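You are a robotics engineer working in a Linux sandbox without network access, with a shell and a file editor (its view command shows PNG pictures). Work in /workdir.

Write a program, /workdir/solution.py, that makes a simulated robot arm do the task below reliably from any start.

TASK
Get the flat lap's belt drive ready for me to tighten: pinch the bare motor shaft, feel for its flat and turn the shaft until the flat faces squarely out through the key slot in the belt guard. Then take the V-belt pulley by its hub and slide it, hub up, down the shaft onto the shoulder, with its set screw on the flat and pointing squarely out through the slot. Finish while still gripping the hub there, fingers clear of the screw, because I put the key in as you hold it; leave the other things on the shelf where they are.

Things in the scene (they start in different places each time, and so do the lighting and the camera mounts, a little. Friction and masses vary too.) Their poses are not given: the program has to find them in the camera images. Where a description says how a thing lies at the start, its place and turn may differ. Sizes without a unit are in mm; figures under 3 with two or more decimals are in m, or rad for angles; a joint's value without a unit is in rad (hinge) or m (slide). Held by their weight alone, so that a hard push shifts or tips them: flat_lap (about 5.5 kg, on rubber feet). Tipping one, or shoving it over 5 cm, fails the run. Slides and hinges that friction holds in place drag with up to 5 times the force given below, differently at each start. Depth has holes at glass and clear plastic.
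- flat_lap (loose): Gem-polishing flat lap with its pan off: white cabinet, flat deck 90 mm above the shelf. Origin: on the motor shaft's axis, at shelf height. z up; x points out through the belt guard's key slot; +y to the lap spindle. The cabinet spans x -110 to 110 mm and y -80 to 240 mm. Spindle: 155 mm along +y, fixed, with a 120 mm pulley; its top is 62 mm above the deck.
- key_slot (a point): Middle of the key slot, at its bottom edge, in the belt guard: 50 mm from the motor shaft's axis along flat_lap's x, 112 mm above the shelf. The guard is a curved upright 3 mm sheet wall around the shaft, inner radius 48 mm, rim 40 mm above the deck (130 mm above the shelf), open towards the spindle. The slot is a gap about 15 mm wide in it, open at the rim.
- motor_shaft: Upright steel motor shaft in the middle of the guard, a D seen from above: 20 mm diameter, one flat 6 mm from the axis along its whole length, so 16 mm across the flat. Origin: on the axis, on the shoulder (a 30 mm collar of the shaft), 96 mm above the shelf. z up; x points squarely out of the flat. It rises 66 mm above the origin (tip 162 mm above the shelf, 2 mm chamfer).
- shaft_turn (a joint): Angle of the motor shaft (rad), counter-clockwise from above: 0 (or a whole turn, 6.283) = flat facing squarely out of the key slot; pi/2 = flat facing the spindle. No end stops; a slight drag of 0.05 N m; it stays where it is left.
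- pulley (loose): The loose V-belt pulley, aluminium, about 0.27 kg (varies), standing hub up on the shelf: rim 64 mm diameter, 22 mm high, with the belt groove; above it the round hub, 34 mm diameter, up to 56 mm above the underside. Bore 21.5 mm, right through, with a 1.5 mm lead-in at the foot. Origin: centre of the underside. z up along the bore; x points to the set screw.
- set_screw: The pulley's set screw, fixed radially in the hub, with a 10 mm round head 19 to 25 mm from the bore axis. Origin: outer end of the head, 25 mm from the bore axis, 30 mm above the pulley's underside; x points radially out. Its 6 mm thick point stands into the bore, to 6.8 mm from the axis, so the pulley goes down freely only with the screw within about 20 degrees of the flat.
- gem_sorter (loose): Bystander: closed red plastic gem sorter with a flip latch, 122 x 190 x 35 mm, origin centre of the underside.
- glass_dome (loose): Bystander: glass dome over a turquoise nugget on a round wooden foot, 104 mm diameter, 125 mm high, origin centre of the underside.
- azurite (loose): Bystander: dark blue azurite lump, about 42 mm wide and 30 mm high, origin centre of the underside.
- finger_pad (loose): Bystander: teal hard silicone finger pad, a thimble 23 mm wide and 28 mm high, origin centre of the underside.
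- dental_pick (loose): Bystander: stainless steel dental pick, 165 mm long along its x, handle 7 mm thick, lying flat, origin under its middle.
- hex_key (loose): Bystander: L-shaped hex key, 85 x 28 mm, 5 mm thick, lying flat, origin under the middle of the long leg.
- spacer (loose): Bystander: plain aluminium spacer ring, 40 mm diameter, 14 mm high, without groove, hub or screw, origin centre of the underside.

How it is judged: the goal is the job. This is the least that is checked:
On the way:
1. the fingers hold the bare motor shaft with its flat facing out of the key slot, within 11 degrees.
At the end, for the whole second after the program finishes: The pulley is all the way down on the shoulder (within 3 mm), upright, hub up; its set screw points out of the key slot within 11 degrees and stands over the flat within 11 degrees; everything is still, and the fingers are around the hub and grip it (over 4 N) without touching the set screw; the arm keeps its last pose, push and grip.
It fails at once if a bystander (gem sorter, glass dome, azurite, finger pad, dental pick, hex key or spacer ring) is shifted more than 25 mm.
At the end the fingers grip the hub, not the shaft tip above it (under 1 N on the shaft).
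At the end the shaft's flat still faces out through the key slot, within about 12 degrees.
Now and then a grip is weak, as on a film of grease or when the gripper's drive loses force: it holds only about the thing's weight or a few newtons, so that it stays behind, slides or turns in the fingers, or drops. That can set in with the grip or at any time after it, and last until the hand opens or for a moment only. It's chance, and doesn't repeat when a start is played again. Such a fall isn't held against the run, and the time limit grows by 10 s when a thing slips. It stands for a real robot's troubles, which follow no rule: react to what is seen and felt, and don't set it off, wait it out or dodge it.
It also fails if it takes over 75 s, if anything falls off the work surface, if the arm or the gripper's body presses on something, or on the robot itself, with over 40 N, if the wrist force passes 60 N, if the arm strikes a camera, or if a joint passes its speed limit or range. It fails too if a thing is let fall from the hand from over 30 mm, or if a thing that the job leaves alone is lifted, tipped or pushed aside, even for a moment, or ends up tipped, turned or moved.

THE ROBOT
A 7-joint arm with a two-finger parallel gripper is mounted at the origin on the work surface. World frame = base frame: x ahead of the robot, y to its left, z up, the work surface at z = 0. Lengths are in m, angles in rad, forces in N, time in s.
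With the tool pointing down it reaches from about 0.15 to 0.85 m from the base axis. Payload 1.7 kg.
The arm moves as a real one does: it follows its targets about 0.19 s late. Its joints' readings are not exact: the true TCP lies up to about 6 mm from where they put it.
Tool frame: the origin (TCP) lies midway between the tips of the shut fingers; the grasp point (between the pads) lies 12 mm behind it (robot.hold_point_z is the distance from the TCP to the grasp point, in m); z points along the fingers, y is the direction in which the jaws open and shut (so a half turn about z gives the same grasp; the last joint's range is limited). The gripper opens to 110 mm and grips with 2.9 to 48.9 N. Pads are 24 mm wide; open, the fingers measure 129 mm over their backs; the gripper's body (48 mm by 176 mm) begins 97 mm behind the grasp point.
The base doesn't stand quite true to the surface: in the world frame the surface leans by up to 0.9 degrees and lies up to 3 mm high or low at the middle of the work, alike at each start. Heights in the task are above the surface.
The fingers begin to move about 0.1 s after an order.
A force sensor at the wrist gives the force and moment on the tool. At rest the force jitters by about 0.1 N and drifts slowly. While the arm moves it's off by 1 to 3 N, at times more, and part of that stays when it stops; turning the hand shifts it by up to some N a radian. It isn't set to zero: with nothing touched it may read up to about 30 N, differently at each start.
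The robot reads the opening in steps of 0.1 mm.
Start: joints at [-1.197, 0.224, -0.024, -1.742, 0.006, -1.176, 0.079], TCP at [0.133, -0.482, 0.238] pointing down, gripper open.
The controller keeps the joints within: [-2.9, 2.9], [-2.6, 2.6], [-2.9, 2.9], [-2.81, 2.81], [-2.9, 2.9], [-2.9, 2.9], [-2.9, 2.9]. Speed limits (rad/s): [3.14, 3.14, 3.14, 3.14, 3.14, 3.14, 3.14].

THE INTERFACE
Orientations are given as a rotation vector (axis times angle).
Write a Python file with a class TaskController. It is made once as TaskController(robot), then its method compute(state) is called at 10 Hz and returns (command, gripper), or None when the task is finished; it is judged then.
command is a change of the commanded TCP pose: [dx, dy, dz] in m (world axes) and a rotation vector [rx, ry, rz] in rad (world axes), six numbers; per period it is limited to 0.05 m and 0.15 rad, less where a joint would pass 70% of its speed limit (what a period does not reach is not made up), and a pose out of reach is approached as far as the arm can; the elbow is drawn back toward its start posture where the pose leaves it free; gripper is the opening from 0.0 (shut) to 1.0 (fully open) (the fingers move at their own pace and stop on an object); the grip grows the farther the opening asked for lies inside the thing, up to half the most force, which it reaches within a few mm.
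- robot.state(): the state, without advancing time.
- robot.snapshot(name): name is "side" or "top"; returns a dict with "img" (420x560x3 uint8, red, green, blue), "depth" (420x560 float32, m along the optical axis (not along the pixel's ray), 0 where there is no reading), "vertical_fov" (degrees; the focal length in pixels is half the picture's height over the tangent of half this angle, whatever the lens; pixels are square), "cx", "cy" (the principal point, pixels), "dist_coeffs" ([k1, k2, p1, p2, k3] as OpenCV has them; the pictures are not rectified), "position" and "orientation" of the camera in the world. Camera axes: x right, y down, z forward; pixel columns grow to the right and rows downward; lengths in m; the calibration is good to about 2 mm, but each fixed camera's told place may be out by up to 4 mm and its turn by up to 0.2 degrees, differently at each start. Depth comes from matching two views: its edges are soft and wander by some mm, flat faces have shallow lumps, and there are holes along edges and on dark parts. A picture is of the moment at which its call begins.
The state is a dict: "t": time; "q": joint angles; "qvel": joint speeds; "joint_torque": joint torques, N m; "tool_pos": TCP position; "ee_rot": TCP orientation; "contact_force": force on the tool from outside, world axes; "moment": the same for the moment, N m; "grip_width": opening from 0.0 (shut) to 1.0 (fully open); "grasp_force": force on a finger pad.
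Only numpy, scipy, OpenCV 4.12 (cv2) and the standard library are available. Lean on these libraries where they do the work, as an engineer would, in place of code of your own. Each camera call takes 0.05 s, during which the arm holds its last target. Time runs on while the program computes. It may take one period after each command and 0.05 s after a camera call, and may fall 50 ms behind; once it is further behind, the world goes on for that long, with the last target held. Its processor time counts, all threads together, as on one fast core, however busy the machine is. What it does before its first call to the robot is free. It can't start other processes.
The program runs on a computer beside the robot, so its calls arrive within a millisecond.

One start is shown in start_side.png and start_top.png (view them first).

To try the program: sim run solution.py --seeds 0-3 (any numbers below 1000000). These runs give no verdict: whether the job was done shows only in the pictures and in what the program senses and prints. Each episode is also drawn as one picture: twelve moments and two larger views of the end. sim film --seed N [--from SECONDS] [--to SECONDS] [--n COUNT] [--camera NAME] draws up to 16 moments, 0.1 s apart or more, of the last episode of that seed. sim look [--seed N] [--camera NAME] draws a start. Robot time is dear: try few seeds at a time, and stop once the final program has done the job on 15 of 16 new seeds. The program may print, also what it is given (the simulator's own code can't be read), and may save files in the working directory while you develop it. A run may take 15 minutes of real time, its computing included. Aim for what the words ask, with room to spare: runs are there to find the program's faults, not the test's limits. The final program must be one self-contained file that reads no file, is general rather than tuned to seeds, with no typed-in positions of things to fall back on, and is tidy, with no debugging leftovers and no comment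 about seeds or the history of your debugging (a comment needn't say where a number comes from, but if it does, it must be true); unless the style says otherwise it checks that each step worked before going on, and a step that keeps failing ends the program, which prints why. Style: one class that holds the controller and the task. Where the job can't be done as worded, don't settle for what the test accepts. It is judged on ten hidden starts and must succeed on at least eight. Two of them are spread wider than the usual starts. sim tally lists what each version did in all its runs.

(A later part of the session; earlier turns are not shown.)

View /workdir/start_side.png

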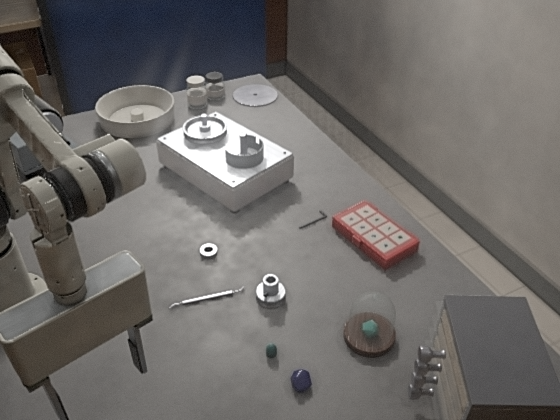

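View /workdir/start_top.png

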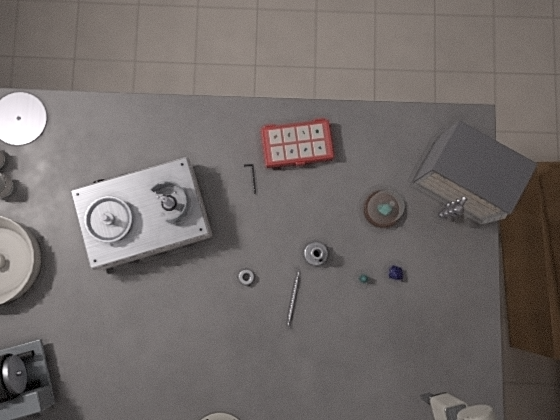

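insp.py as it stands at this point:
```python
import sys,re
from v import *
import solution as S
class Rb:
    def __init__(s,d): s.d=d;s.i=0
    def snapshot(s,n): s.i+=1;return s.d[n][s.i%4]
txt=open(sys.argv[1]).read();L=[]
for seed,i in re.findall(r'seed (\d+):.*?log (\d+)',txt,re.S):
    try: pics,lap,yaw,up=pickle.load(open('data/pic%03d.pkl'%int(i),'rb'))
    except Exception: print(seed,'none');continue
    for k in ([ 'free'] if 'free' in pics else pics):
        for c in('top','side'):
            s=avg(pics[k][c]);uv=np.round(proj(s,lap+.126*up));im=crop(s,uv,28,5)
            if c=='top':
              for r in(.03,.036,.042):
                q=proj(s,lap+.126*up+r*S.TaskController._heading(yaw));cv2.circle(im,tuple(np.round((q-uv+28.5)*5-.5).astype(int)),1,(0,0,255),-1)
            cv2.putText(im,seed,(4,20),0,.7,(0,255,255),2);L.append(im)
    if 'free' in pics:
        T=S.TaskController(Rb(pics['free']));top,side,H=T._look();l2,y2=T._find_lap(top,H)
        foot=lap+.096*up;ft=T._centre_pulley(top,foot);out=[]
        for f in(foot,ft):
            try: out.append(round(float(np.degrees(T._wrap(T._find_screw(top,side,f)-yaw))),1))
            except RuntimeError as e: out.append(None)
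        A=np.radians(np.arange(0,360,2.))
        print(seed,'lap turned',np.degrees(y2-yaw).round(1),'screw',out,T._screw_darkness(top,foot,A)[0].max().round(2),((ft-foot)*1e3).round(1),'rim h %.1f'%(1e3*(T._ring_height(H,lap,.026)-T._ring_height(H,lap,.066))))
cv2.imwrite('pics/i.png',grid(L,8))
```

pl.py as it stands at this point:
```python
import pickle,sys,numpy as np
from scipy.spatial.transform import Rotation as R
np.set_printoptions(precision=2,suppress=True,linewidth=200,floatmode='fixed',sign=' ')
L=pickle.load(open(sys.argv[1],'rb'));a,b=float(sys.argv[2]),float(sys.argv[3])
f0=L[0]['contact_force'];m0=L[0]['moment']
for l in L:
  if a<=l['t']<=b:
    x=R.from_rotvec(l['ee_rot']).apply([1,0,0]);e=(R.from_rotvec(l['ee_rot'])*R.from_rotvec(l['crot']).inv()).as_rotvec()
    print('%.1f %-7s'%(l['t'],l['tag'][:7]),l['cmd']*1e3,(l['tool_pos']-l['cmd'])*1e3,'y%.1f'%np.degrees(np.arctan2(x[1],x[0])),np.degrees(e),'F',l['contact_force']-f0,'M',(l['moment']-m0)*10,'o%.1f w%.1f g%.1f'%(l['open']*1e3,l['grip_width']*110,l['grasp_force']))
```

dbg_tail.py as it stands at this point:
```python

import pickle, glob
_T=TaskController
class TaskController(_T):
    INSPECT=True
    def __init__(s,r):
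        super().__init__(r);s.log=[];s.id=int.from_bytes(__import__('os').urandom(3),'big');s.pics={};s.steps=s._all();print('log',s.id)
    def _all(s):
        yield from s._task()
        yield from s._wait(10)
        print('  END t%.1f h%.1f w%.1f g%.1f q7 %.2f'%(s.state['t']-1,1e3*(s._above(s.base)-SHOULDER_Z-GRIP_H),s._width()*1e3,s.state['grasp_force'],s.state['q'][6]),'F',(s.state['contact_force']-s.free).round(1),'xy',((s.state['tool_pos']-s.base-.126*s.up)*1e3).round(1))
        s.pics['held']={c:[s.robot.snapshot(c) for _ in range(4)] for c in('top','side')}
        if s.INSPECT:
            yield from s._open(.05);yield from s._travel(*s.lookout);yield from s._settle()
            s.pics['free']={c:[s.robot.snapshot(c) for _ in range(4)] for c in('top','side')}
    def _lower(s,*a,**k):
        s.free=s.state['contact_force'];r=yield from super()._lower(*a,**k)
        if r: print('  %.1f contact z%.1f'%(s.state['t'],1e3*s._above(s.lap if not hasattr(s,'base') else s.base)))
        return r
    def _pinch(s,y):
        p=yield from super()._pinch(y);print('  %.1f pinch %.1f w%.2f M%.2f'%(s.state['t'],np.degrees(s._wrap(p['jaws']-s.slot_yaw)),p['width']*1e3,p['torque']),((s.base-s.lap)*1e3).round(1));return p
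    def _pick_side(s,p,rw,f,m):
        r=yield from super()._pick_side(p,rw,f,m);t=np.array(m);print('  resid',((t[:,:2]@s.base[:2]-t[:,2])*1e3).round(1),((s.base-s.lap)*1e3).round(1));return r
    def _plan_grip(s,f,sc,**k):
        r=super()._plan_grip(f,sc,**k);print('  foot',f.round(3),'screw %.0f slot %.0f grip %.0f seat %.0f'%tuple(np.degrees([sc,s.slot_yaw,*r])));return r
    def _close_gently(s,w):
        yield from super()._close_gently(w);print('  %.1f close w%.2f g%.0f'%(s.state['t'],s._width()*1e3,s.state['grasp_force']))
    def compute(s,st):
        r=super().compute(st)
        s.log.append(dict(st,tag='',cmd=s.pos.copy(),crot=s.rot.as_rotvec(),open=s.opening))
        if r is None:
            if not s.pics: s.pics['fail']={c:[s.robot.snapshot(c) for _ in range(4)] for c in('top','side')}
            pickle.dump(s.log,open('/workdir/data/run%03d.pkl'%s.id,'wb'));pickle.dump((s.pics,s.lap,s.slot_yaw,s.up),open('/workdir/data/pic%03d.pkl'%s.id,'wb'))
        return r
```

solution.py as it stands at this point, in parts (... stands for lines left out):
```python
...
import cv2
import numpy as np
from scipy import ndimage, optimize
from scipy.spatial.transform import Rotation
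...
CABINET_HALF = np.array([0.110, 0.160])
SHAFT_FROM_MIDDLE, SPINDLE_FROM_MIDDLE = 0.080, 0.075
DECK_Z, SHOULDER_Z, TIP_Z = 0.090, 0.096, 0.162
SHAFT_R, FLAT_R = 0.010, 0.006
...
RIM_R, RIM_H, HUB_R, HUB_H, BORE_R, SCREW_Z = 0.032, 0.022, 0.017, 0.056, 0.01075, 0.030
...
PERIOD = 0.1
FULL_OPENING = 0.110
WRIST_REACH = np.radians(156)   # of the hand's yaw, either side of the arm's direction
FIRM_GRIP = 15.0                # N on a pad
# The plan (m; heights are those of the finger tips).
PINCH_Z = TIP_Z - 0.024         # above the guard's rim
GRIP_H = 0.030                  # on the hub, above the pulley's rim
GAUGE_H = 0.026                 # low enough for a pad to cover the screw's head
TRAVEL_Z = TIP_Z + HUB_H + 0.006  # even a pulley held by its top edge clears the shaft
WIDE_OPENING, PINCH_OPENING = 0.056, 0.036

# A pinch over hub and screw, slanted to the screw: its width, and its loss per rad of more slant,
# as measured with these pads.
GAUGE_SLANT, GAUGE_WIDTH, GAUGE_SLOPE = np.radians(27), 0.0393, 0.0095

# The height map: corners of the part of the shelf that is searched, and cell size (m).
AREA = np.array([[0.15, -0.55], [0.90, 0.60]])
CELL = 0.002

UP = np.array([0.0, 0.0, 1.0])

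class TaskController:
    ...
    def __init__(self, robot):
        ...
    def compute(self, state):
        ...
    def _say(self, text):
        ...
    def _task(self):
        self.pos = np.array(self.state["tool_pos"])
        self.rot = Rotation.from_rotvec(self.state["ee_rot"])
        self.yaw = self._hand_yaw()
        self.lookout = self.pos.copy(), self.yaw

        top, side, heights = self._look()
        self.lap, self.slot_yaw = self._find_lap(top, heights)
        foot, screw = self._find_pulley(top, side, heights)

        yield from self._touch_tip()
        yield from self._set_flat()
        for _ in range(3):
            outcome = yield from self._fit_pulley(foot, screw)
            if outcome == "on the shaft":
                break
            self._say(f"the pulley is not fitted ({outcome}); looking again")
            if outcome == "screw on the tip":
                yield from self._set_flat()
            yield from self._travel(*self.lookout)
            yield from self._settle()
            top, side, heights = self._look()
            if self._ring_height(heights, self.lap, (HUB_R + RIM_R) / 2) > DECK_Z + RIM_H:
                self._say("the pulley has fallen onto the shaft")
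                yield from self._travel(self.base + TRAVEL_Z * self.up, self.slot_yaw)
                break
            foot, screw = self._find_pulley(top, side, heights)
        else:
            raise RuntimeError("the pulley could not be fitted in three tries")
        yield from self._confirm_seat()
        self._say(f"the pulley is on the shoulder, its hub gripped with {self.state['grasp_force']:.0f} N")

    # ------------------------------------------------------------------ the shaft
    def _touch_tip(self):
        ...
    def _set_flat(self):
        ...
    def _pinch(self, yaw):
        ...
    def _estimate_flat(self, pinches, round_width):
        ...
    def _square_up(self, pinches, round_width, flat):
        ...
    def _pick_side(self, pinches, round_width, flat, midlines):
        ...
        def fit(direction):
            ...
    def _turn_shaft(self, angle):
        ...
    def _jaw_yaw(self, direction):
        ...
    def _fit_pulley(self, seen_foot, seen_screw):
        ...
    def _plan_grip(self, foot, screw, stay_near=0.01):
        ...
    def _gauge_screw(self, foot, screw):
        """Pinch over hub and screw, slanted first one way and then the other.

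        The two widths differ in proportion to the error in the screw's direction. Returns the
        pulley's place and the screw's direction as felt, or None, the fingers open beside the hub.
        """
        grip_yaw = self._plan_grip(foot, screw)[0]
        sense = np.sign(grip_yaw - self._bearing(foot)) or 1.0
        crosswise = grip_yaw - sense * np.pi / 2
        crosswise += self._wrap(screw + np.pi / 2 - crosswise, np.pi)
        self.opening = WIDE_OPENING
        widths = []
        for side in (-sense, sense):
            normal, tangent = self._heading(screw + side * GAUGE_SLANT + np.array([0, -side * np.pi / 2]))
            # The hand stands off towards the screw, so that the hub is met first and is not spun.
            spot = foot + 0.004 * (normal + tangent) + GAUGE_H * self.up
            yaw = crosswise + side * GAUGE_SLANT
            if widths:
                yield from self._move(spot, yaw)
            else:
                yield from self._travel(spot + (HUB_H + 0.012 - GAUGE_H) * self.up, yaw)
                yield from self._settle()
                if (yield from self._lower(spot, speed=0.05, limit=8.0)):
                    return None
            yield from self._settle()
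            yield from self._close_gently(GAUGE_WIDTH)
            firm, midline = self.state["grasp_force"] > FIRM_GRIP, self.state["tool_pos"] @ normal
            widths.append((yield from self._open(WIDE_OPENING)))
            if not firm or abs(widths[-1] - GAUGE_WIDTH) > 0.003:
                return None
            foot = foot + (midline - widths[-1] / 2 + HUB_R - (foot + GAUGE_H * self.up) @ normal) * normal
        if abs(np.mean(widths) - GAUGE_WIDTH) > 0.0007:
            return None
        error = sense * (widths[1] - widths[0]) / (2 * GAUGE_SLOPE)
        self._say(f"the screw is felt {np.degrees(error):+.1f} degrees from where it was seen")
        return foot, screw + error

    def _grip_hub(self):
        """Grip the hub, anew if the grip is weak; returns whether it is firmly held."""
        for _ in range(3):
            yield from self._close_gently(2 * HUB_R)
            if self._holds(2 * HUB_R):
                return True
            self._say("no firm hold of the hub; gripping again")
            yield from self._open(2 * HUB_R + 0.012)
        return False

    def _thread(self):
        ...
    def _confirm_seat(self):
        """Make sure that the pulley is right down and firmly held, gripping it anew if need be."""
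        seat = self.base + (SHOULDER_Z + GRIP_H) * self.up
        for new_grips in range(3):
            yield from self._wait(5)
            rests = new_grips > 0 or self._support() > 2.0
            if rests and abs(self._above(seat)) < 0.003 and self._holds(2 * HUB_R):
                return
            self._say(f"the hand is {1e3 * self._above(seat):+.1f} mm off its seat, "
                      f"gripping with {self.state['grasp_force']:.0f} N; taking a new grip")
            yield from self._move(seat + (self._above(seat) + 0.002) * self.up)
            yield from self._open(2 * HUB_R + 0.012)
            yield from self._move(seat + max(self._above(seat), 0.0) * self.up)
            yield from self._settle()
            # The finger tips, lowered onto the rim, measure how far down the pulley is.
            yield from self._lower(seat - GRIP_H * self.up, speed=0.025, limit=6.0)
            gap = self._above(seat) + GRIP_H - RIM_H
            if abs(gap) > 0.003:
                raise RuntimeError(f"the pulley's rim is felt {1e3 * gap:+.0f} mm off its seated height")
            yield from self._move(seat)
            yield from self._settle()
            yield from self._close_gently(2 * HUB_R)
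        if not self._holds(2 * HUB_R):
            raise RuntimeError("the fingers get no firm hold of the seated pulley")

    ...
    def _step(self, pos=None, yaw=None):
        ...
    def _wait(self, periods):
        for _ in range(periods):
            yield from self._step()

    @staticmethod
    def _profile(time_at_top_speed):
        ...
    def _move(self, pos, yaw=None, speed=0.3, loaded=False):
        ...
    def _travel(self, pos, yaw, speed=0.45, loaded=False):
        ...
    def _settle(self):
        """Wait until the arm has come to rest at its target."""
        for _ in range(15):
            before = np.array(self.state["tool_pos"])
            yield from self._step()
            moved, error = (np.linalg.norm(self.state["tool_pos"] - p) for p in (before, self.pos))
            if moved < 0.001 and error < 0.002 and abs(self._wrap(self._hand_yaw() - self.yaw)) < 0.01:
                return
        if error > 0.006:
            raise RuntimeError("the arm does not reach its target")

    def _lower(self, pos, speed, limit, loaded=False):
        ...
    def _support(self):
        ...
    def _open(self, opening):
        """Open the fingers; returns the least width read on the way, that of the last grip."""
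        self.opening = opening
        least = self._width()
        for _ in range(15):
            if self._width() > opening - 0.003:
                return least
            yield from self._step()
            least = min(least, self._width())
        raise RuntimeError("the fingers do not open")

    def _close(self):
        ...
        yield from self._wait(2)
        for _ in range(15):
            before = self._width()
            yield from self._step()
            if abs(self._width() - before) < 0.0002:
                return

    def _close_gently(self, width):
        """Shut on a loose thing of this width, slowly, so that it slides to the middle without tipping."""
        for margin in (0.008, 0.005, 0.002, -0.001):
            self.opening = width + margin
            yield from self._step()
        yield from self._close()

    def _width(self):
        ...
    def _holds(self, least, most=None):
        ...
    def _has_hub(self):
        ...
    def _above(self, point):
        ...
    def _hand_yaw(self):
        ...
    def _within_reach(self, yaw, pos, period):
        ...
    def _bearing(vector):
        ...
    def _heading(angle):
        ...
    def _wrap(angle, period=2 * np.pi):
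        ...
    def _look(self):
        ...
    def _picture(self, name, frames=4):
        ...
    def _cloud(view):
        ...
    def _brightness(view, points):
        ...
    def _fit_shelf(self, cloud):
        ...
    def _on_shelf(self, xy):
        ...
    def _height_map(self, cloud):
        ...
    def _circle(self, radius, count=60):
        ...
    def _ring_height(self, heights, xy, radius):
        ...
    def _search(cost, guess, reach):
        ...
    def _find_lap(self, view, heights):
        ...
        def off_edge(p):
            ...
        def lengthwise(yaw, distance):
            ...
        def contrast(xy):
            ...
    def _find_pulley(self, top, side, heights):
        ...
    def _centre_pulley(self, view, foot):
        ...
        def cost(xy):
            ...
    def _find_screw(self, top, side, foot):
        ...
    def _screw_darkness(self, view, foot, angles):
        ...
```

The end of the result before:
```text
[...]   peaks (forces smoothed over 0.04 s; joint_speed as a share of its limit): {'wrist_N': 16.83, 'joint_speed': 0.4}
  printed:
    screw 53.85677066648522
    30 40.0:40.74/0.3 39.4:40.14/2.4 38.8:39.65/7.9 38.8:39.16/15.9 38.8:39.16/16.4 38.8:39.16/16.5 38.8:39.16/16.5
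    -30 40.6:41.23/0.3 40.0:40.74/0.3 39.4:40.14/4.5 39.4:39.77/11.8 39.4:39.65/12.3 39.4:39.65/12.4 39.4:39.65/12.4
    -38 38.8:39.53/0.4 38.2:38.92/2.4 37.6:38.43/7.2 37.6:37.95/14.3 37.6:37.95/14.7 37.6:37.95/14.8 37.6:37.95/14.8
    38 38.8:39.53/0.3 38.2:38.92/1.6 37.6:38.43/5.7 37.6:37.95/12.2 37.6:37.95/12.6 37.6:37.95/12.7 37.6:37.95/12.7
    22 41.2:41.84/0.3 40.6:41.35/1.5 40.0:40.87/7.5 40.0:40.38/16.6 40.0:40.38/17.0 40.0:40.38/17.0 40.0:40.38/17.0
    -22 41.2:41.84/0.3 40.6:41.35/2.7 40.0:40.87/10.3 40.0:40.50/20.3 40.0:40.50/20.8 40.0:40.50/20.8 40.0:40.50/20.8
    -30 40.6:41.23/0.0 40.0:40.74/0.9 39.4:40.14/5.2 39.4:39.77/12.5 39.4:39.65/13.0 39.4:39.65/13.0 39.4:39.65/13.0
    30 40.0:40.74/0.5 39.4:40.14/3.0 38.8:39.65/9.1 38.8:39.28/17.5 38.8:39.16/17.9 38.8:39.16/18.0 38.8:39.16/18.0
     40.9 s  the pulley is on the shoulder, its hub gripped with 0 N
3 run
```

```bash
cd /workdir; python3 - <<'E'
s=open('solution.py').read()
def rep(a,b,n=1):
    global s
    assert s.count(a)==n,a
    s=s.replace(a,b)
rep('''# A pinch over hub and screw, slanted to the screw: its width, and its loss per rad of more slant,
# as measured with these pads.
GAUGE_SLANT, GAUGE_WIDTH, GAUGE_SLOPE = np.radians(27), 0.0393, 0.0095
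''','''# A pinch over hub and screw, slanted to the screw. As measured with these pads: its width (m),
# the width lost per rad of more slant (m), and the stiffness of the contact (N/m).
GAUGE_SLANT = np.radians(30)
GAUGE_WIDTH, GAUGE_SLOPE, GAUGE_STIFFNESS = 0.0402, 0.0086, 17500.0
''')
rep('''            spot = foot + 0.004 * (normal + tangent) + GAUGE_H * self.up
''','''            spot = foot + 0.004 * normal + 0.005 * tangent + GAUGE_H * self.up
''')
a=s.index("            yield from self._close_gently(GAUGE_WIDTH)");b=s.index("        error = sense *")
s=s[:a]+'''            widths.append((yield from self._feel_width()))
            hub_side = (self.state["tool_pos"] - GAUGE_H * self.up) @ normal - self._width() / 2
            foot = foot + (hub_side + HUB_R - foot @ normal) * normal
            yield from self._open(WIDE_OPENING)
            if widths[-1] is None:
                return None
        if abs(np.mean(widths) - GAUGE_WIDTH) > 0.0006:
            return None
'''+s[b:]
rep('''    def _grip_hub(self):''','''    def _feel_width(self):
        """The width over hub and screw, or None. The touch is light: a hard one would wedge them round."""
        self.opening = GAUGE_WIDTH + 0.004
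        yield from self._wait(2)
        for opening in np.arange(GAUGE_WIDTH + 0.003, GAUGE_WIDTH - 0.0045, -0.0005):
            self.opening = opening
            yield from self._step()
            if self.state["grasp_force"] > 2.0:
                yield from self._wait(2)
                if self.state["grasp_force"] > 2.0:
                    return self._width() + self.state["grasp_force"] / GAUGE_STIFFNESS
        return None

    def _grip_hub(self):''')
rep("yield from self._close_gently(2 * HUB_R)","yield from self._close_on_hub()",2)
rep('''    def _close_gently(self, width):
        """Shut on a loose thing of this width, slowly, so that it slides to the middle without tipping."""''','''    def _close_on_hub(self):
        """Shut slowly at first, so that the pulley slides to the middle without tipping."""''')
rep("self.opening = width + margin","self.opening = 2 * HUB_R + margin")
rep('''        """Open the fingers; returns the least width read on the way, that of the last grip."""
        self.opening = opening
        least = self._width()
''','''        """Open the fingers and wait until they are there."""
        self.opening = opening
''')
rep('''                return least
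            yield from self._step()
            least = min(least, self._width())
''','''                return
            yield from self._step()
''')
rep('''        yield from self._confirm_seat()
        self._say(f"the pulley is on the shoulder, its hub gripped with {self.state['grasp_force']:.0f} N")
''','''        yield from self._confirm_seat()
        self._say(f"the pulley is on the shoulder, its hub gripped with {self.state['grasp_force']:.0f} N "
                  f"{1e3 * (self._above(self.base) - SHOULDER_Z):.1f} mm above it")
''')
rep('''            self._say(f"the hand is {1e3 * self._above(seat):+.1f} mm off its seat, "
                      f"gripping with {self.state['grasp_force']:.0f} N; taking a new grip")
''','''            self._say(f"the seat is in doubt (hand {1e3 * self._above(seat):+.1f} mm off, "
                      f"grip {self.state['grasp_force']:.0f} N); taking a new grip")
''')
open('solution.py','w').write(s)
s=open('dbg_tail.py').read()
s=s.replace("_close_gently(s,w)","_feel_width(s)").replace("yield from super()._close_gently(w);print('  %.1f close w%.2f g%.0f'%(s.state['t'],s._width()*1e3,s.state['grasp_force']))","w=yield from super()._feel_width();print('  %.1f feel w%.2f g%.0f'%(s.state['t'],(w or 0)*1e3,s.state['grasp_force']));return w")
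open('dbg_tail.py','w').write(s)
E
cat solution.py dbg_tail.py > dbg.py; sim run dbg.py --seeds 17-22 | grep -v -E "drawn|resid|pinch "| tee o5.txt; python3 insp.py o5.txt
```

View /workdir/pics/i.png

```text
seed 17: ran (43.5 s, 0.1 s of it while the program computed)
  peaks (forces smoothed over 0.04 s; joint_speed as a share of its limit): {'wrist_N': 21.55, 'joint_speed': 0.39}
  printed:
    log 2823123
      5.3 contact z160.6
     14.0 s  the flat is -104.5 degrees from the slot
     17.3 s  the flat is -1.0 degrees from the slot
      foot [ 0.482 -0.142 -0.004] screw 43 slot -5 grip 43 seat -5
      23.2 feel w40.40 g9
      26.2 feel w40.23 g12
     26.5 s  the screw is felt -0.6 degrees from where it was seen
      foot [ 0.483 -0.141 -0.004] screw 43 slot -5 grip 43 seat -5
      36.3 contact z126.0
     36.8 s  the pulley is on the shoulder, its hub gripped with 24 N 30.1 mm above it
      END t36.8 h0.1 w33.3 g24.4 q7 0.36 F [0.3 0.7 8.2] xy [ 0.5 -0.4  0.1]
seed 18: ran (47.51 s, 0.11 s of it while the program computed)
  peaks (forces smoothed over 0.04 s; joint_speed as a share of its limit): {'wrist_N': 36.14, 'joint_speed': 0.4}
  printed:
    log 9819444
      5.0 contact z159.2
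     13.4 s  the flat is +53.3 degrees from the slot
     16.0 s  the flat is +0.3 degrees from the slot
      foot [ 0.595 -0.123 -0.004] screw 259 slot -17 grip 78 seat 162
      22.8 feel w39.85 g8
      25.7 feel w40.65 g11
     26.0 s  the screw is felt +2.7 degrees from where it was seen
      foot [ 0.594 -0.125 -0.004] screw 261 slot -17 grip 80 seat 162
      35.5 contact z132.1
     36.0 s  the seat is in doubt (hand +6.2 mm off, grip 24 N); taking a new grip
      37.8 contact z117.9
     39.5 s  the pulley is on the shoulder, its hub gripped with 24 N 30.6 mm above it
      END t39.5 h0.3 w33.3 g24.4 q7 -2.65 F [ 0.2 -0.1 -2.1] xy [ 0.1 -0.3  0.3]
seed 19: ran (44.23 s, 0.12 s of it while the program computed)
  peaks (forces smoothed over 0.04 s; joint_speed as a share of its limit): {'wrist_N': 20.28, 'joint_speed': 0.52}
  printed:
    log 165888
      4.9 contact z164.4
     13.3 s  the flat is -130.0 degrees from the slot
     16.9 s  the flat is -0.0 degrees from the slot
      foot [ 0.454 -0.152 -0.004] screw 196 slot -18 grip -164 seat -18
      23.3 feel w39.96 g10
      26.2 feel w40.65 g11
     26.5 s  the screw is felt -2.3 degrees from where it was seen
      foot [ 0.452 -0.152 -0.004] screw 194 slot -18 grip -166 seat -18
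      36.9 contact z125.7
     37.4 s  the pulley is on the shoulder, its hub gripped with 24 N 29.8 mm above it
      END t37.4 h-0.2 w33.3 g24.4 q7 0.66 F [0.1 0.3 8.7] xy [ 0.6 -0.3 -0.2]
seed 20: ran (43.03 s, 0.12 s of it while the program computed)
  peaks (forces smoothed over 0.04 s; joint_speed as a share of its limit): {'wrist_N': 21.62, 'joint_speed': 0.49}
  printed:
    log 6063571
      4.9 contact z163.1
     12.9 s  the flat is -156.0 degrees from the slot
     16.8 s  the flat is -0.5 degrees from the slot
      foot [ 0.392 -0.262 -0.003] screw 61 slot 1 grip 61 seat 1
      22.8 feel w40.28 g7
      25.7 feel w40.31 g7
     26.0 s  the screw is felt +0.1 degrees from where it was seen
      foot [ 0.393 -0.261 -0.003] screw 61 slot 1 grip 61 seat 1
      35.9 contact z127.5
     36.4 s  the pulley is on the shoulder, its hub gripped with 24 N 31.7 mm above it
      END t36.4 h1.6 w33.3 g24.5 q7 0.14 F [-1.3  0.7  8. ] xy [ 0.4 -0.3  1.6]
seed 21: ran (45.71 s, 0.11 s of it while the program computed)
  peaks (forces smoothed over 0.04 s; joint_speed as a share of its limit): {'wrist_N': 19.36, 'joint_speed': 0.42}
  printed:
    log 7996808
      5.6 contact z156.1
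     14.5 s  the flat is +144.9 degrees from the slot
     19.2 s  the flat is -1.1 degrees from the slot
      foot [ 0.646 -0.18  -0.005] screw 6 slot -17 grip 6 seat -17
      25.3 feel w39.41 g9
      28.1 feel w40.95 g10
     28.4 s  the screw is felt +5.1 degrees from where it was seen
      foot [ 0.648 -0.18  -0.005] screw 11 slot -17 grip 11 seat -17
      38.5 contact z126.0
     39.0 s  the pulley is on the shoulder, its hub gripped with 24 N 30.1 mm above it
      END t39.0 h0.1 w33.3 g24.4 q7 0.52 F [ 1.5 -0.3  7.6] xy [ 0.5 -0.4  0.1]
seed 22: ran (45.46 s, 0.06 s of it while the program computed)
  peaks (forces smoothed over 0.04 s; joint_speed as a share of its limit): {'wrist_N': 19.54, 'joint_speed': 0.39}
  printed:
    log 10531227
      5.8 contact z155.8
     14.2 s  the flat is -169.5 degrees from the slot
     18.3 s  the flat is -1.0 degrees from the slot
      foot [ 0.528 -0.1   -0.004] screw 33 slot 6 grip 33 seat 6
      24.4 feel w39.88 g8
      27.3 feel w40.70 g12
     27.6 s  the screw is felt +2.7 degrees from where it was seen
      foot [ 0.53  -0.099 -0.004] screw 36 slot 6 grip 36 seat 6
      37.9 contact z125.8
     38.4 s  the pulley is on the shoulder, its hub gripped with 24 N 29.9 mm above it
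      END t38.4 h-0.1 w33.3 g24.4 q7 0.34 F [1.  0.4 7.7] xy [ 0.6 -0.2 -0.1]
6 run
17 lap turned 0.2 screw [-4.1, -2.6] 0.23 [-1.1 -0.8  0. ] rim h 27.0
18 lap turned 0.4 screw [0.1, 1.2] 0.23 [ 1.2 -0.7  0. ] rim h 28.2
19 lap turned -0.0 screw [0.8, -0.3] 0.29 [0.1 0.3 0. ] rim h 28.4
20 lap turned -0.3 screw [-2.3, -1.3] 0.18 [-0.1 -0.5  0. ] rim h 29.0
21 lap turned 0.2 screw [-4.3, -5.4] 0.24 [-0.7  0.6  0. ] rim h 27.1
22 lap turned 0.2 screw [-8.2, -3.8] 0.29 [-1.  -2.3  0. ] rim h 26.0
```

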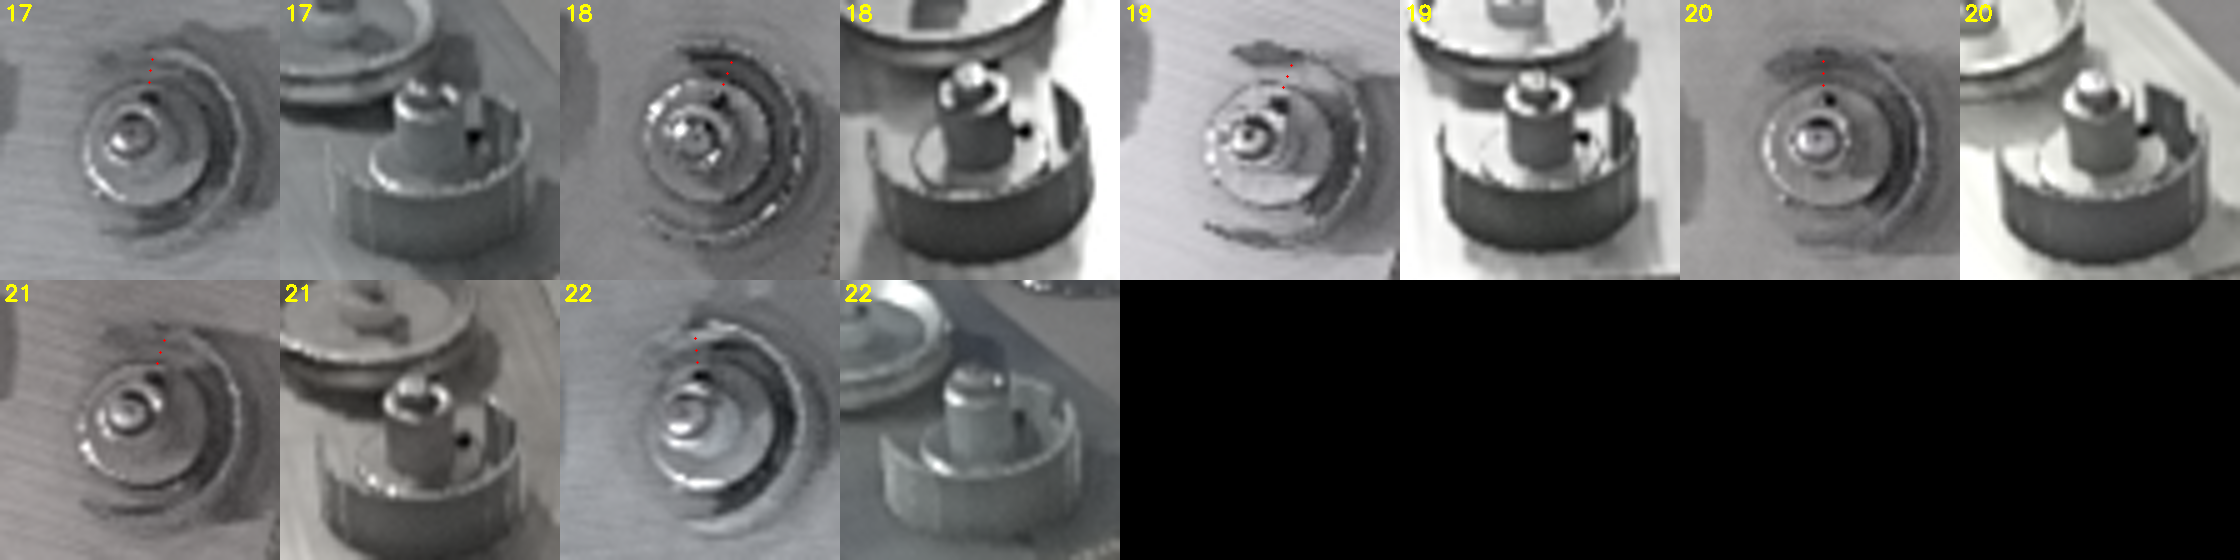

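```bash
cd /workdir; python3 pl.py data/run9819444.pkl 26.9 36.2 | cut -c1-190 | awk 'NR<32 || NR>80'; python3 pl.py data/run9819444.pkl 4.2 8 | cut -c1-190
```

```text
26.9         [ 594.17 -125.55   25.95] [ 0.07 -1.28 -1.66] y62.6 [  0.06   0.07 -15.95] F [ 3.04 -3.31  0.13] M [-0.50  0.47  6.42] o56.0 w55.9 g0.0
27.0         [ 594.29 -125.42   26.08] [ 0.39 -0.90 -1.33] y69.3 [  0.08   0.03 -11.17] F [ 2.34 -3.67  0.07] M [-0.52  0.41  5.98] o56.0 w55.9 g0.0
27.1         [ 594.29 -125.42   26.08] [ 0.73 -0.58 -0.97] y74.5 [ 0.09 -0.02 -5.99] F [ 3.67 -3.60 -0.07] M [-0.59  0.40  5.61] o56.0 w55.9 g0.0
27.2         [ 594.29 -125.42   26.08] [ 0.92 -0.37 -0.75] y77.9 [ 0.10 -0.05 -2.60] F [ 4.48 -4.04 -0.78] M [-0.62  0.28  5.37] o56.0 w55.9 g0.0
27.3         [ 594.29 -125.42   26.08] [ 0.68 -0.19 -0.80] y79.6 [ 0.08 -0.03 -0.88] F [ 4.07 -3.89 -0.27] M [-0.58  0.15  5.34] o56.0 w55.9 g0.0
27.4         [ 594.29 -125.42   26.08] [-0.27 -0.10 -0.92] y80.2 [ 0.09  0.05 -0.29] F [ 4.30 -3.20 -0.25] M [-0.59  0.34  5.24] o42.0 w55.9 g0.0
27.5         [ 594.29 -125.42   26.08] [-0.30 -0.35 -0.52] y80.4 [ 0.06  0.05 -0.10] F [ 4.29 -3.71 -0.34] M [-0.61  0.37  5.18] o39.0 w55.9 g0.0
27.6         [ 594.29 -125.42   26.08] [-0.17 -0.34 -0.06] y80.4 [ 0.04  0.03 -0.03] F [ 4.63 -3.38 -0.10] M [-0.60  0.42  5.16] o36.0 w46.5 g0.0
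27.7         [ 594.29 -125.42   26.08] [-0.14 -0.32  0.35] y80.5 [ 0.03  0.02 -0.00] F [ 4.48 -3.37 -0.20] M [-0.60  0.43  5.17] o33.0 w40.0 g0.0
27.8         [ 594.29 -125.42   26.08] [-0.05 -0.34  0.76] y80.5 [ 0.02 -0.01  0.00] F [ 4.61 -3.62  0.06] M [-0.52  0.33  5.17] o0.0 w36.5 g0.0
27.9         [ 594.29 -125.42   26.08] [ 0.27 -0.37  1.09] y80.5 [ 0.01 -0.07  0.01] F [ 4.74 -3.40 -1.27] M [-0.65  0.44  5.28] o0.0 w33.6 g7.5
28.0         [ 594.29 -125.42   26.08] [ 0.25 -0.37  1.07] y80.5 [ 0.01 -0.06  0.00] F [ 4.41 -3.28  1.14] M [-0.28  0.95  5.18] o0.0 w33.3 g24.4
28.1         [ 594.30 -125.47   32.23] [ 0.24 -0.32 -5.10] y80.5 [ 0.02 -0.05  0.00] F [ 3.61 -3.09  3.16] M [ 0.17  2.14  5.19] o0.0 w33.3 g24.4
28.2         [ 594.31 -125.58   44.52] [  0.23  -0.21 -17.39] y80.5 [ 0.02 -0.05  0.00] F [ 4.39 -3.65 -0.02] M [-0.62  0.74  5.23] o0.0 w33.3 g24.4
28.3         [ 594.34 -125.73   62.97] [ -0.53   0.28 -35.07] y80.5 [ 0.09  0.07 -0.00] F [ 4.01 -3.47 -2.84] M [-0.58  0.34  5.12] o0.0 w33.3 g24.4
28.4         [ 594.37 -125.94   87.57] [ -1.45   0.53 -52.77] y80.5 [ 0.12  0.26  0.00] F [ 4.55 -3.66 -3.46] M [-0.47  0.32  5.06] o0.0 w33.3 g24.4
28.5         [ 594.40 -126.15  112.17] [ -0.78   0.37 -62.75] y80.5 [ 0.08  0.18 -0.01] F [ 4.45 -2.52 -4.42] M [-0.52  0.04  5.08] o0.0 w33.2 g24.5
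28.6         [ 594.43 -126.36  136.77] [ -0.24   0.24 -67.07] y80.5 [ 0.06  0.10 -0.01] F [ 2.54 -1.09 -1.92] M [-0.60  0.31  5.32] o0.0 w33.2 g24.4
28.7         [ 594.47 -126.57  161.37] [  0.25   0.10 -68.21] y80.5 [ 0.03  0.03 -0.02] F [ 4.65 -3.27 -2.18] M [-0.57  0.23  5.26] o0.0 w33.2 g24.5
28.8         [ 594.50 -126.77  185.97] [  0.49   0.05 -68.42] y80.4 [ 0.02 -0.01 -0.02] F [ 5.23 -3.69 -3.01] M [-0.46  0.35  5.19] o0.0 w33.2 g24.4
28.9         [ 594.52 -126.93  204.42] [  0.56  -0.01 -62.31] y80.4 [ 0.02 -0.03 -0.02] F [ 3.01 -4.18 -2.14] M [-0.54  0.34  5.14] o0.0 w33.2 g24.4
29.0         [ 594.54 -127.04  216.72] [  0.63  -0.11 -50.13] y80.4 [ 0.02 -0.05 -0.02] F [ 4.05 -2.16 -3.55] M [-0.48  0.47  5.23] o0.0 w33.2 g24.4
29.1         [ 594.55 -127.09  222.87] [  0.92  -0.25 -34.15] y80.4 [ 0.01 -0.12 -0.02] F [ 3.53 -4.52 -2.98] M [-0.58  0.42  5.23] o0.0 w33.2 g24.4
29.2         [ 591.69 -123.03  222.91] [  3.84  -4.42 -17.18] y80.5 [ 0.01 -0.15 -1.86] F [ 2.96 -4.81 -2.69] M [-0.64  0.35  5.18] o0.0 w33.2 g24.4
29.3         [ 585.97 -114.90  222.99] [  9.32 -12.53  -6.46] y80.5 [ 0.01 -0.11 -5.47] F [ 3.69 -4.24 -0.51] M [-0.70  0.34  5.14] o0.0 w33.2 g24.5
29.4         [ 577.39 -102.72  223.10] [ 16.50 -23.06  -1.99] y81.5 [  0.01  -0.03 -10.09] F [ 5.38 -4.74 -2.59] M [-1.02  0.12  5.07] o0.0 w33.2 g24.4
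29.5         [565.95 -86.47 223.25] [ 23.88 -34.95  -0.59] y83.8 [ -0.02   0.10 -15.16] F [ 4.33 -3.00 -3.44] M [-1.13  0.14  4.88] o0.0 w33.2 g24.4
29.6         [554.51 -70.23 223.41] [ 28.43 -42.74  -0.46] y87.9 [ -0.04   0.21 -18.49] F [ 5.17 -3.73 -2.03] M [-1.26  0.04  4.51] o0.0 w33.2 g24.4
29.7         [543.07 -53.98 223.56] [ 30.87 -45.81  -0.36] y93.7 [ -0.02   0.25 -20.03] F [ 5.21 -1.12 -0.11] M [-0.89  0.06  4.15] o0.0 w33.2 g24.4
29.8         [531.63 -37.74 223.71] [ 31.63 -46.49  -0.16] y100.6 [ -0.01   0.26 -20.57] F [ 2.90 -1.96 -2.32] M [-0.70  0.16  3.55] o0.0 w33.2 g24.4
29.9         [520.19 -21.49 223.87] [ 31.90 -46.62   0.05] y107.8 [ -0.00   0.26 -20.75] F [ 2.64 -3.96 -3.43] M [-0.72  0.32  2.76] o0.0 w33.2 g24.4
34.9         [ 468.58   52.42  129.24] [ 0.07 -0.38  7.18] y161.8 [ 0.01  0.04  0.00] F [ 6.13  0.55 -1.90] M [ 1.81 -2.95 -2.23] o0.0 w33.2 g24.5
35.0         [ 468.58   52.44  126.74] [ 0.06 -0.39  7.18] y161.8 [ 0.01  0.04 -0.00] F [ 5.71  0.68 -1.80] M [ 1.81 -2.89 -2.31] o0.0 w33.2 g24.5
35.1         [ 468.58   52.46  124.24] [ 0.06 -0.39  7.17] y161.8 [ 0.01  0.04  0.00] F [ 6.25  1.21 -1.95] M [ 1.77 -2.89 -2.19] o0.0 w33.2 g24.5
35.2         [ 468.58   52.42  129.12] [ 0.08 -0.41  0.70] y161.9 [-0.00  0.04  0.01] F [  2.20   1.91  19.89] M [ 4.24  5.23 -2.17] o0.0 w33.2 g24.5
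35.3         [ 468.58   52.42  129.01] [ 0.89 -0.64  0.69] y161.9 [-0.02 -0.11  0.02] F [  0.64   1.03  27.22] M [ 2.71  9.35 -2.13] o0.0 w33.2 g24.5
35.4         [ 468.58   52.42  129.11] [ 1.01 -0.67  0.69] y161.9 [-0.02 -0.14  0.01] F [  1.41   0.89  19.01] M [ 1.80  7.42 -2.16] o0.0 w33.2 g24.5
35.5         [ 468.58   52.42  129.11] [ 0.80 -0.61  0.78] y161.8 [-0.01 -0.11  0.01] F [  3.34   0.71  12.29] M [ 1.63  2.54 -2.24] o0.0 w33.2 g24.5
35.6         [ 468.58   52.42  129.11] [ 0.70 -0.59  0.83] y161.8 [-0.00 -0.11  0.01] F [ 4.63  0.59  8.51] M [ 1.51 -0.17 -2.09] o0.0 w33.2 g24.5
35.7         [ 468.58   52.42  129.11] [ 0.62 -0.57  0.87] y161.8 [ 0.00 -0.12  0.01] F [ 5.87  0.67  5.54] M [ 1.53 -2.50 -2.28] o0.0 w33.2 g24.5
35.8         [ 468.58   52.42  129.11] [ 0.61 -0.56  0.87] y161.8 [ 0.00 -0.12  0.01] F [ 5.82  0.83  5.63] M [ 1.38 -2.79 -2.07] o0.0 w33.2 g24.5
35.9         [ 468.58   52.42  129.11] [ 0.62 -0.56  0.87] y161.8 [ 0.01 -0.12  0.01] F [ 5.96  0.73  5.64] M [ 1.42 -2.58 -2.27] o0.0 w33.2 g24.5
36.0         [ 468.59   52.39  131.98] [ 0.62 -0.54 -2.01] y161.8 [ 0.01 -0.12  0.01] F [ 5.70  0.85  5.56] M [ 1.51 -2.46 -2.12] o0.0 w33.2 g24.5
36.1         [ 468.59   52.39  131.98] [ 0.61 -0.54 -1.99] y161.8 [ 0.01 -0.12  0.01] F [ 5.94  0.81  3.93] M [ 1.29 -2.88 -2.29] o46.0 w33.2 g24.5
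4.2         [ 470.69   49.66  161.39] [ 0.06 -0.33  4.20] y-77.2 [-0.04 -0.00  0.00] F [ 0.66  0.37 -0.53] M [ 0.10 -0.08 -0.23] o0.0 w0.5 g0.0
4.3         [ 470.69   49.68  159.96] [ 0.09 -0.33  4.22] y-77.2 [-0.04 -0.01 -0.00] F [ 0.23 -0.21  0.03] M [ 0.01 -0.12 -0.20] o0.0 w0.5 g0.0
4.4         [ 470.69   49.69  158.53] [ 0.14 -0.32  4.25] y-77.2 [-0.03 -0.01 -0.00] F [-0.25  0.27  0.16] M [-0.08 -0.11 -0.26] o0.0 w0.5 g0.0
4.5         [ 470.69   49.70  157.10] [ 0.22 -0.31  4.30] y-77.2 [-0.03 -0.02 -0.00] F [ 0.27  0.25  0.52] M [ 0.05 -0.12 -0.28] o0.0 w0.5 g0.0
4.6         [ 470.68   49.71  155.67] [ 0.33 -0.28  4.37] y-77.2 [-0.03 -0.03 -0.00] F [ 0.18  0.35  0.18] M [ 0.05 -0.12 -0.24] o0.0 w0.5 g0.0
4.7         [ 470.69   49.68  158.96] [ 0.41 -0.28  0.70] y-77.1 [-0.05 -0.05  0.01] F [-3.05  0.53 12.91] M [ 1.16  7.21 -0.18] o0.0 w0.5 g6.5
4.8         [ 470.69   49.69  158.86] [ 0.46 -0.30  0.70] y-77.1 [-0.07 -0.08  0.02] F [-5.28  0.55 19.16] M [ 1.64 11.95 -0.09] o0.0 w0.5 g9.5
4.9         [ 470.69   49.68  159.00] [ 0.42 -0.27  0.70] y-77.2 [-0.05 -0.10  0.01] F [-2.70  0.10  9.79] M [ 0.61  6.98 -0.14] o0.0 w0.5 g4.8
5.0         [ 470.70   49.61  167.74] [ 0.40 -0.18 -8.00] y-77.2 [-0.04 -0.11  0.00] F [-2.28  0.16  6.91] M [ 0.31  5.30 -0.22] o0.0 w0.5 g3.4
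5.1         [ 470.70   49.61  167.74] [ 0.37 -0.17 -7.89] y-77.2 [-0.03 -0.10  0.00] F [-0.64 -0.05  0.53] M [-0.03  1.20 -0.28] o56.0 w0.5 g0.4
5.2         [ 470.70   49.61  167.74] [-0.23 -0.26 -5.71] y-77.2 [-0.04  0.08  0.00] F [ 0.51 -0.46 -0.69] M [-0.09  0.06 -0.29] o56.0 w0.5 g0.0
5.3         [ 470.70   49.61  167.74] [ 0.35 -0.24 -2.17] y-77.2 [-0.04  0.02 -0.00] F [ 0.43  0.15 -0.01] M [-0.01 -0.10 -0.31] o56.0 w10.3 g0.0
5.4         [ 470.70   49.61  167.74] [ 0.28 -0.26 -0.70] y-77.2 [-0.03  0.00 -0.00] F [ 0.00  0.21 -0.10] M [ 0.01 -0.04 -0.26] o56.0 w25.7 g0.0
5.5         [ 470.70   49.61  167.74] [ 0.05 -0.31 -0.22] y-77.2 [-0.04  0.01 -0.00] F [ 0.31 -0.05 -0.33] M [-0.13 -0.05 -0.33] o56.0 w41.6 g0.0
5.6         [ 470.70   49.61  167.74] [ 0.06 -0.30  0.24] y-77.2 [-0.04 -0.02 -0.00] F [ 0.24  0.02 -0.33] M [-0.04 -0.11 -0.29] o56.0 w53.8 g0.0
5.7         [ 470.69   49.65  163.17] [ 0.15 -0.34  5.25] y-77.2 [-0.03 -0.07 -0.00] F [ 0.43 -0.25 -0.16] M [-0.06  0.14 -0.28] o56.0 w55.7 g0.0
5.8         [ 470.69   49.69  158.60] [ 0.14 -0.39  9.87] y-77.2 [-0.03 -0.07 -0.00] F [ 0.25  0.13  0.15] M [-0.13 -0.11 -0.36] o56.0 w55.9 g0.0
5.9         [ 470.68   49.73  154.03] [ 0.70 -0.32 12.84] y-77.2 [-0.03 -0.10 -0.00] F [-0.05  0.75  0.00] M [ 0.01 -0.16 -0.25] o56.0 w55.9 g0.0
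6.0         [ 470.68   49.76  149.46] [ 1.03 -0.23 13.53] y-77.2 [-0.02 -0.12 -0.00] F [ 0.23  0.47  0.21] M [ 0.04 -0.18 -0.23] o56.0 w55.9 g0.0
6.1         [ 470.67   49.80  144.89] [ 0.43 -0.34 13.15] y-77.2 [-0.03 -0.03 -0.00] F [ 0.12  0.56 -0.06] M [ 0.05 -0.14 -0.24] o56.0 w55.9 g0.0
6.2         [ 470.66   49.84  140.31] [ 0.21 -0.38 12.96] y-77.2 [-0.04 -0.00 -0.00] F [ 0.34  0.75 -0.71] M [-0.05 -0.01 -0.19] o56.0 w55.9 g0.0
6.3         [ 470.66   49.88  135.74] [ 0.16 -0.39 12.92] y-77.2 [-0.04  0.00 -0.00] F [-0.65  0.46  0.02] M [ 0.02 -0.23 -0.18] o56.0 w55.9 g0.0
6.4         [ 470.66   49.88  135.74] [ 0.12 -0.36  8.35] y-77.2 [-0.04  0.00  0.00] F [-0.37 -0.35  0.21] M [-0.00 -0.15 -0.21] o56.0 w55.9 g0.0
6.5         [ 470.66   49.88  135.74] [ 0.05 -0.33  3.87] y-77.2 [-0.04  0.01  0.00] F [-0.10  0.30  0.06] M [ 0.06 -0.10 -0.29] o56.0 w55.9 g0.0
6.6         [ 470.66   49.88  135.74] [-0.21 -0.35  1.17] y-77.2 [-0.04  0.05  0.00] F [ 0.28  0.06 -0.11] M [ 0.07 -0.12 -0.27] o56.0 w55.9 g0.0
6.7         [ 470.66   49.88  135.74] [-0.09 -0.34  0.48] y-77.2 [-0.04  0.02  0.00] F [ 0.14  0.22  0.28] M [ 0.14 -0.25 -0.17] o56.0 w55.9 g0.0
6.8         [ 470.66   49.88  135.74] [-0.26 -0.37  0.24] y-77.2 [-0.04  0.02  0.00] F [ 0.36  0.43  0.31] M [ 0.00 -0.17 -0.34] o56.0 w55.9 g0.0
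6.9         [ 470.66   49.88  135.74] [-0.57 -0.43  0.02] y-77.2 [-0.05  0.05  0.00] F [ 0.20  0.28 -0.04] M [ 0.01 -0.15 -0.37] o56.0 w55.9 g0.0
7.0         [ 470.66   49.88  135.74] [-0.74 -0.46 -0.13] y-77.2 [-0.05  0.06  0.00] F [-0.06 -0.08 -0.06] M [-0.02 -0.06 -0.27] o56.0 w55.9 g0.0
7.1         [ 470.66   49.88  135.74] [-0.41 -0.40  0.03] y-77.2 [-0.05  0.03  0.00] F [-0.00  0.13 -0.01] M [ 0.06 -0.22 -0.37] o0.0 w55.9 g0.0
7.2         [ 470.66   49.88  135.74] [-0.18 -0.35  0.13] y-77.2 [-0.04  0.01  0.00] F [ 0.09  0.20  0.36] M [ 0.08  0.01 -0.26] o0.0 w55.9 g0.0
7.3         [ 470.66   49.88  135.74] [-0.08 -0.33  0.17] y-77.2 [-0.04  0.00 -0.00] F [ 0.24 -0.11  0.19] M [ 0.00 -0.18 -0.19] o0.0 w46.1 g0.0
7.4         [ 470.66   49.88  135.74] [-0.01 -0.32  0.19] y-77.2 [-0.04 -0.00 -0.00] F [ 0.19  0.19  0.06] M [ 0.03 -0.15 -0.12] o0.0 w30.8 g0.0
7.5         [ 470.66   49.88  135.74] [-1.39 -0.64  0.10] y-77.2 [-0.07  0.21 -0.03] F [-3.34  0.25  2.80] M [ 0.35  7.79 -0.22] o0.0 w19.3 g24.4
7.6         [ 470.66   49.88  135.74] [-1.35 -0.64  0.09] y-77.2 [-0.07  0.18 -0.02] F [-4.33 -0.29  3.55] M [-0.85  9.77 -0.31] o36.0 w19.3 g24.4
7.7         [ 470.66   49.88  135.74] [-1.33 -0.64  0.09] y-77.2 [-0.07  0.18 -0.01] F [-5.23 -0.22  4.44] M [-1.19 12.07 -0.16] o36.0 w19.3 g24.5
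7.8         [ 470.61   49.87  135.74] [ 1.28 -0.07  0.37] y-77.1 [-0.01 -0.18 -1.86] F [ 0.37  0.18  0.01] M [ 0.03 -0.30 -0.22] o36.0 w29.3 g0.0
7.9         [ 470.52   49.85  135.74] [ 1.53  0.06  0.38] y-77.1 [-0.00 -0.15 -5.51] F [ 0.48 -0.24 -0.06] M [ 0.01 -0.21 -0.21] o36.0 w35.1 g0.0
```

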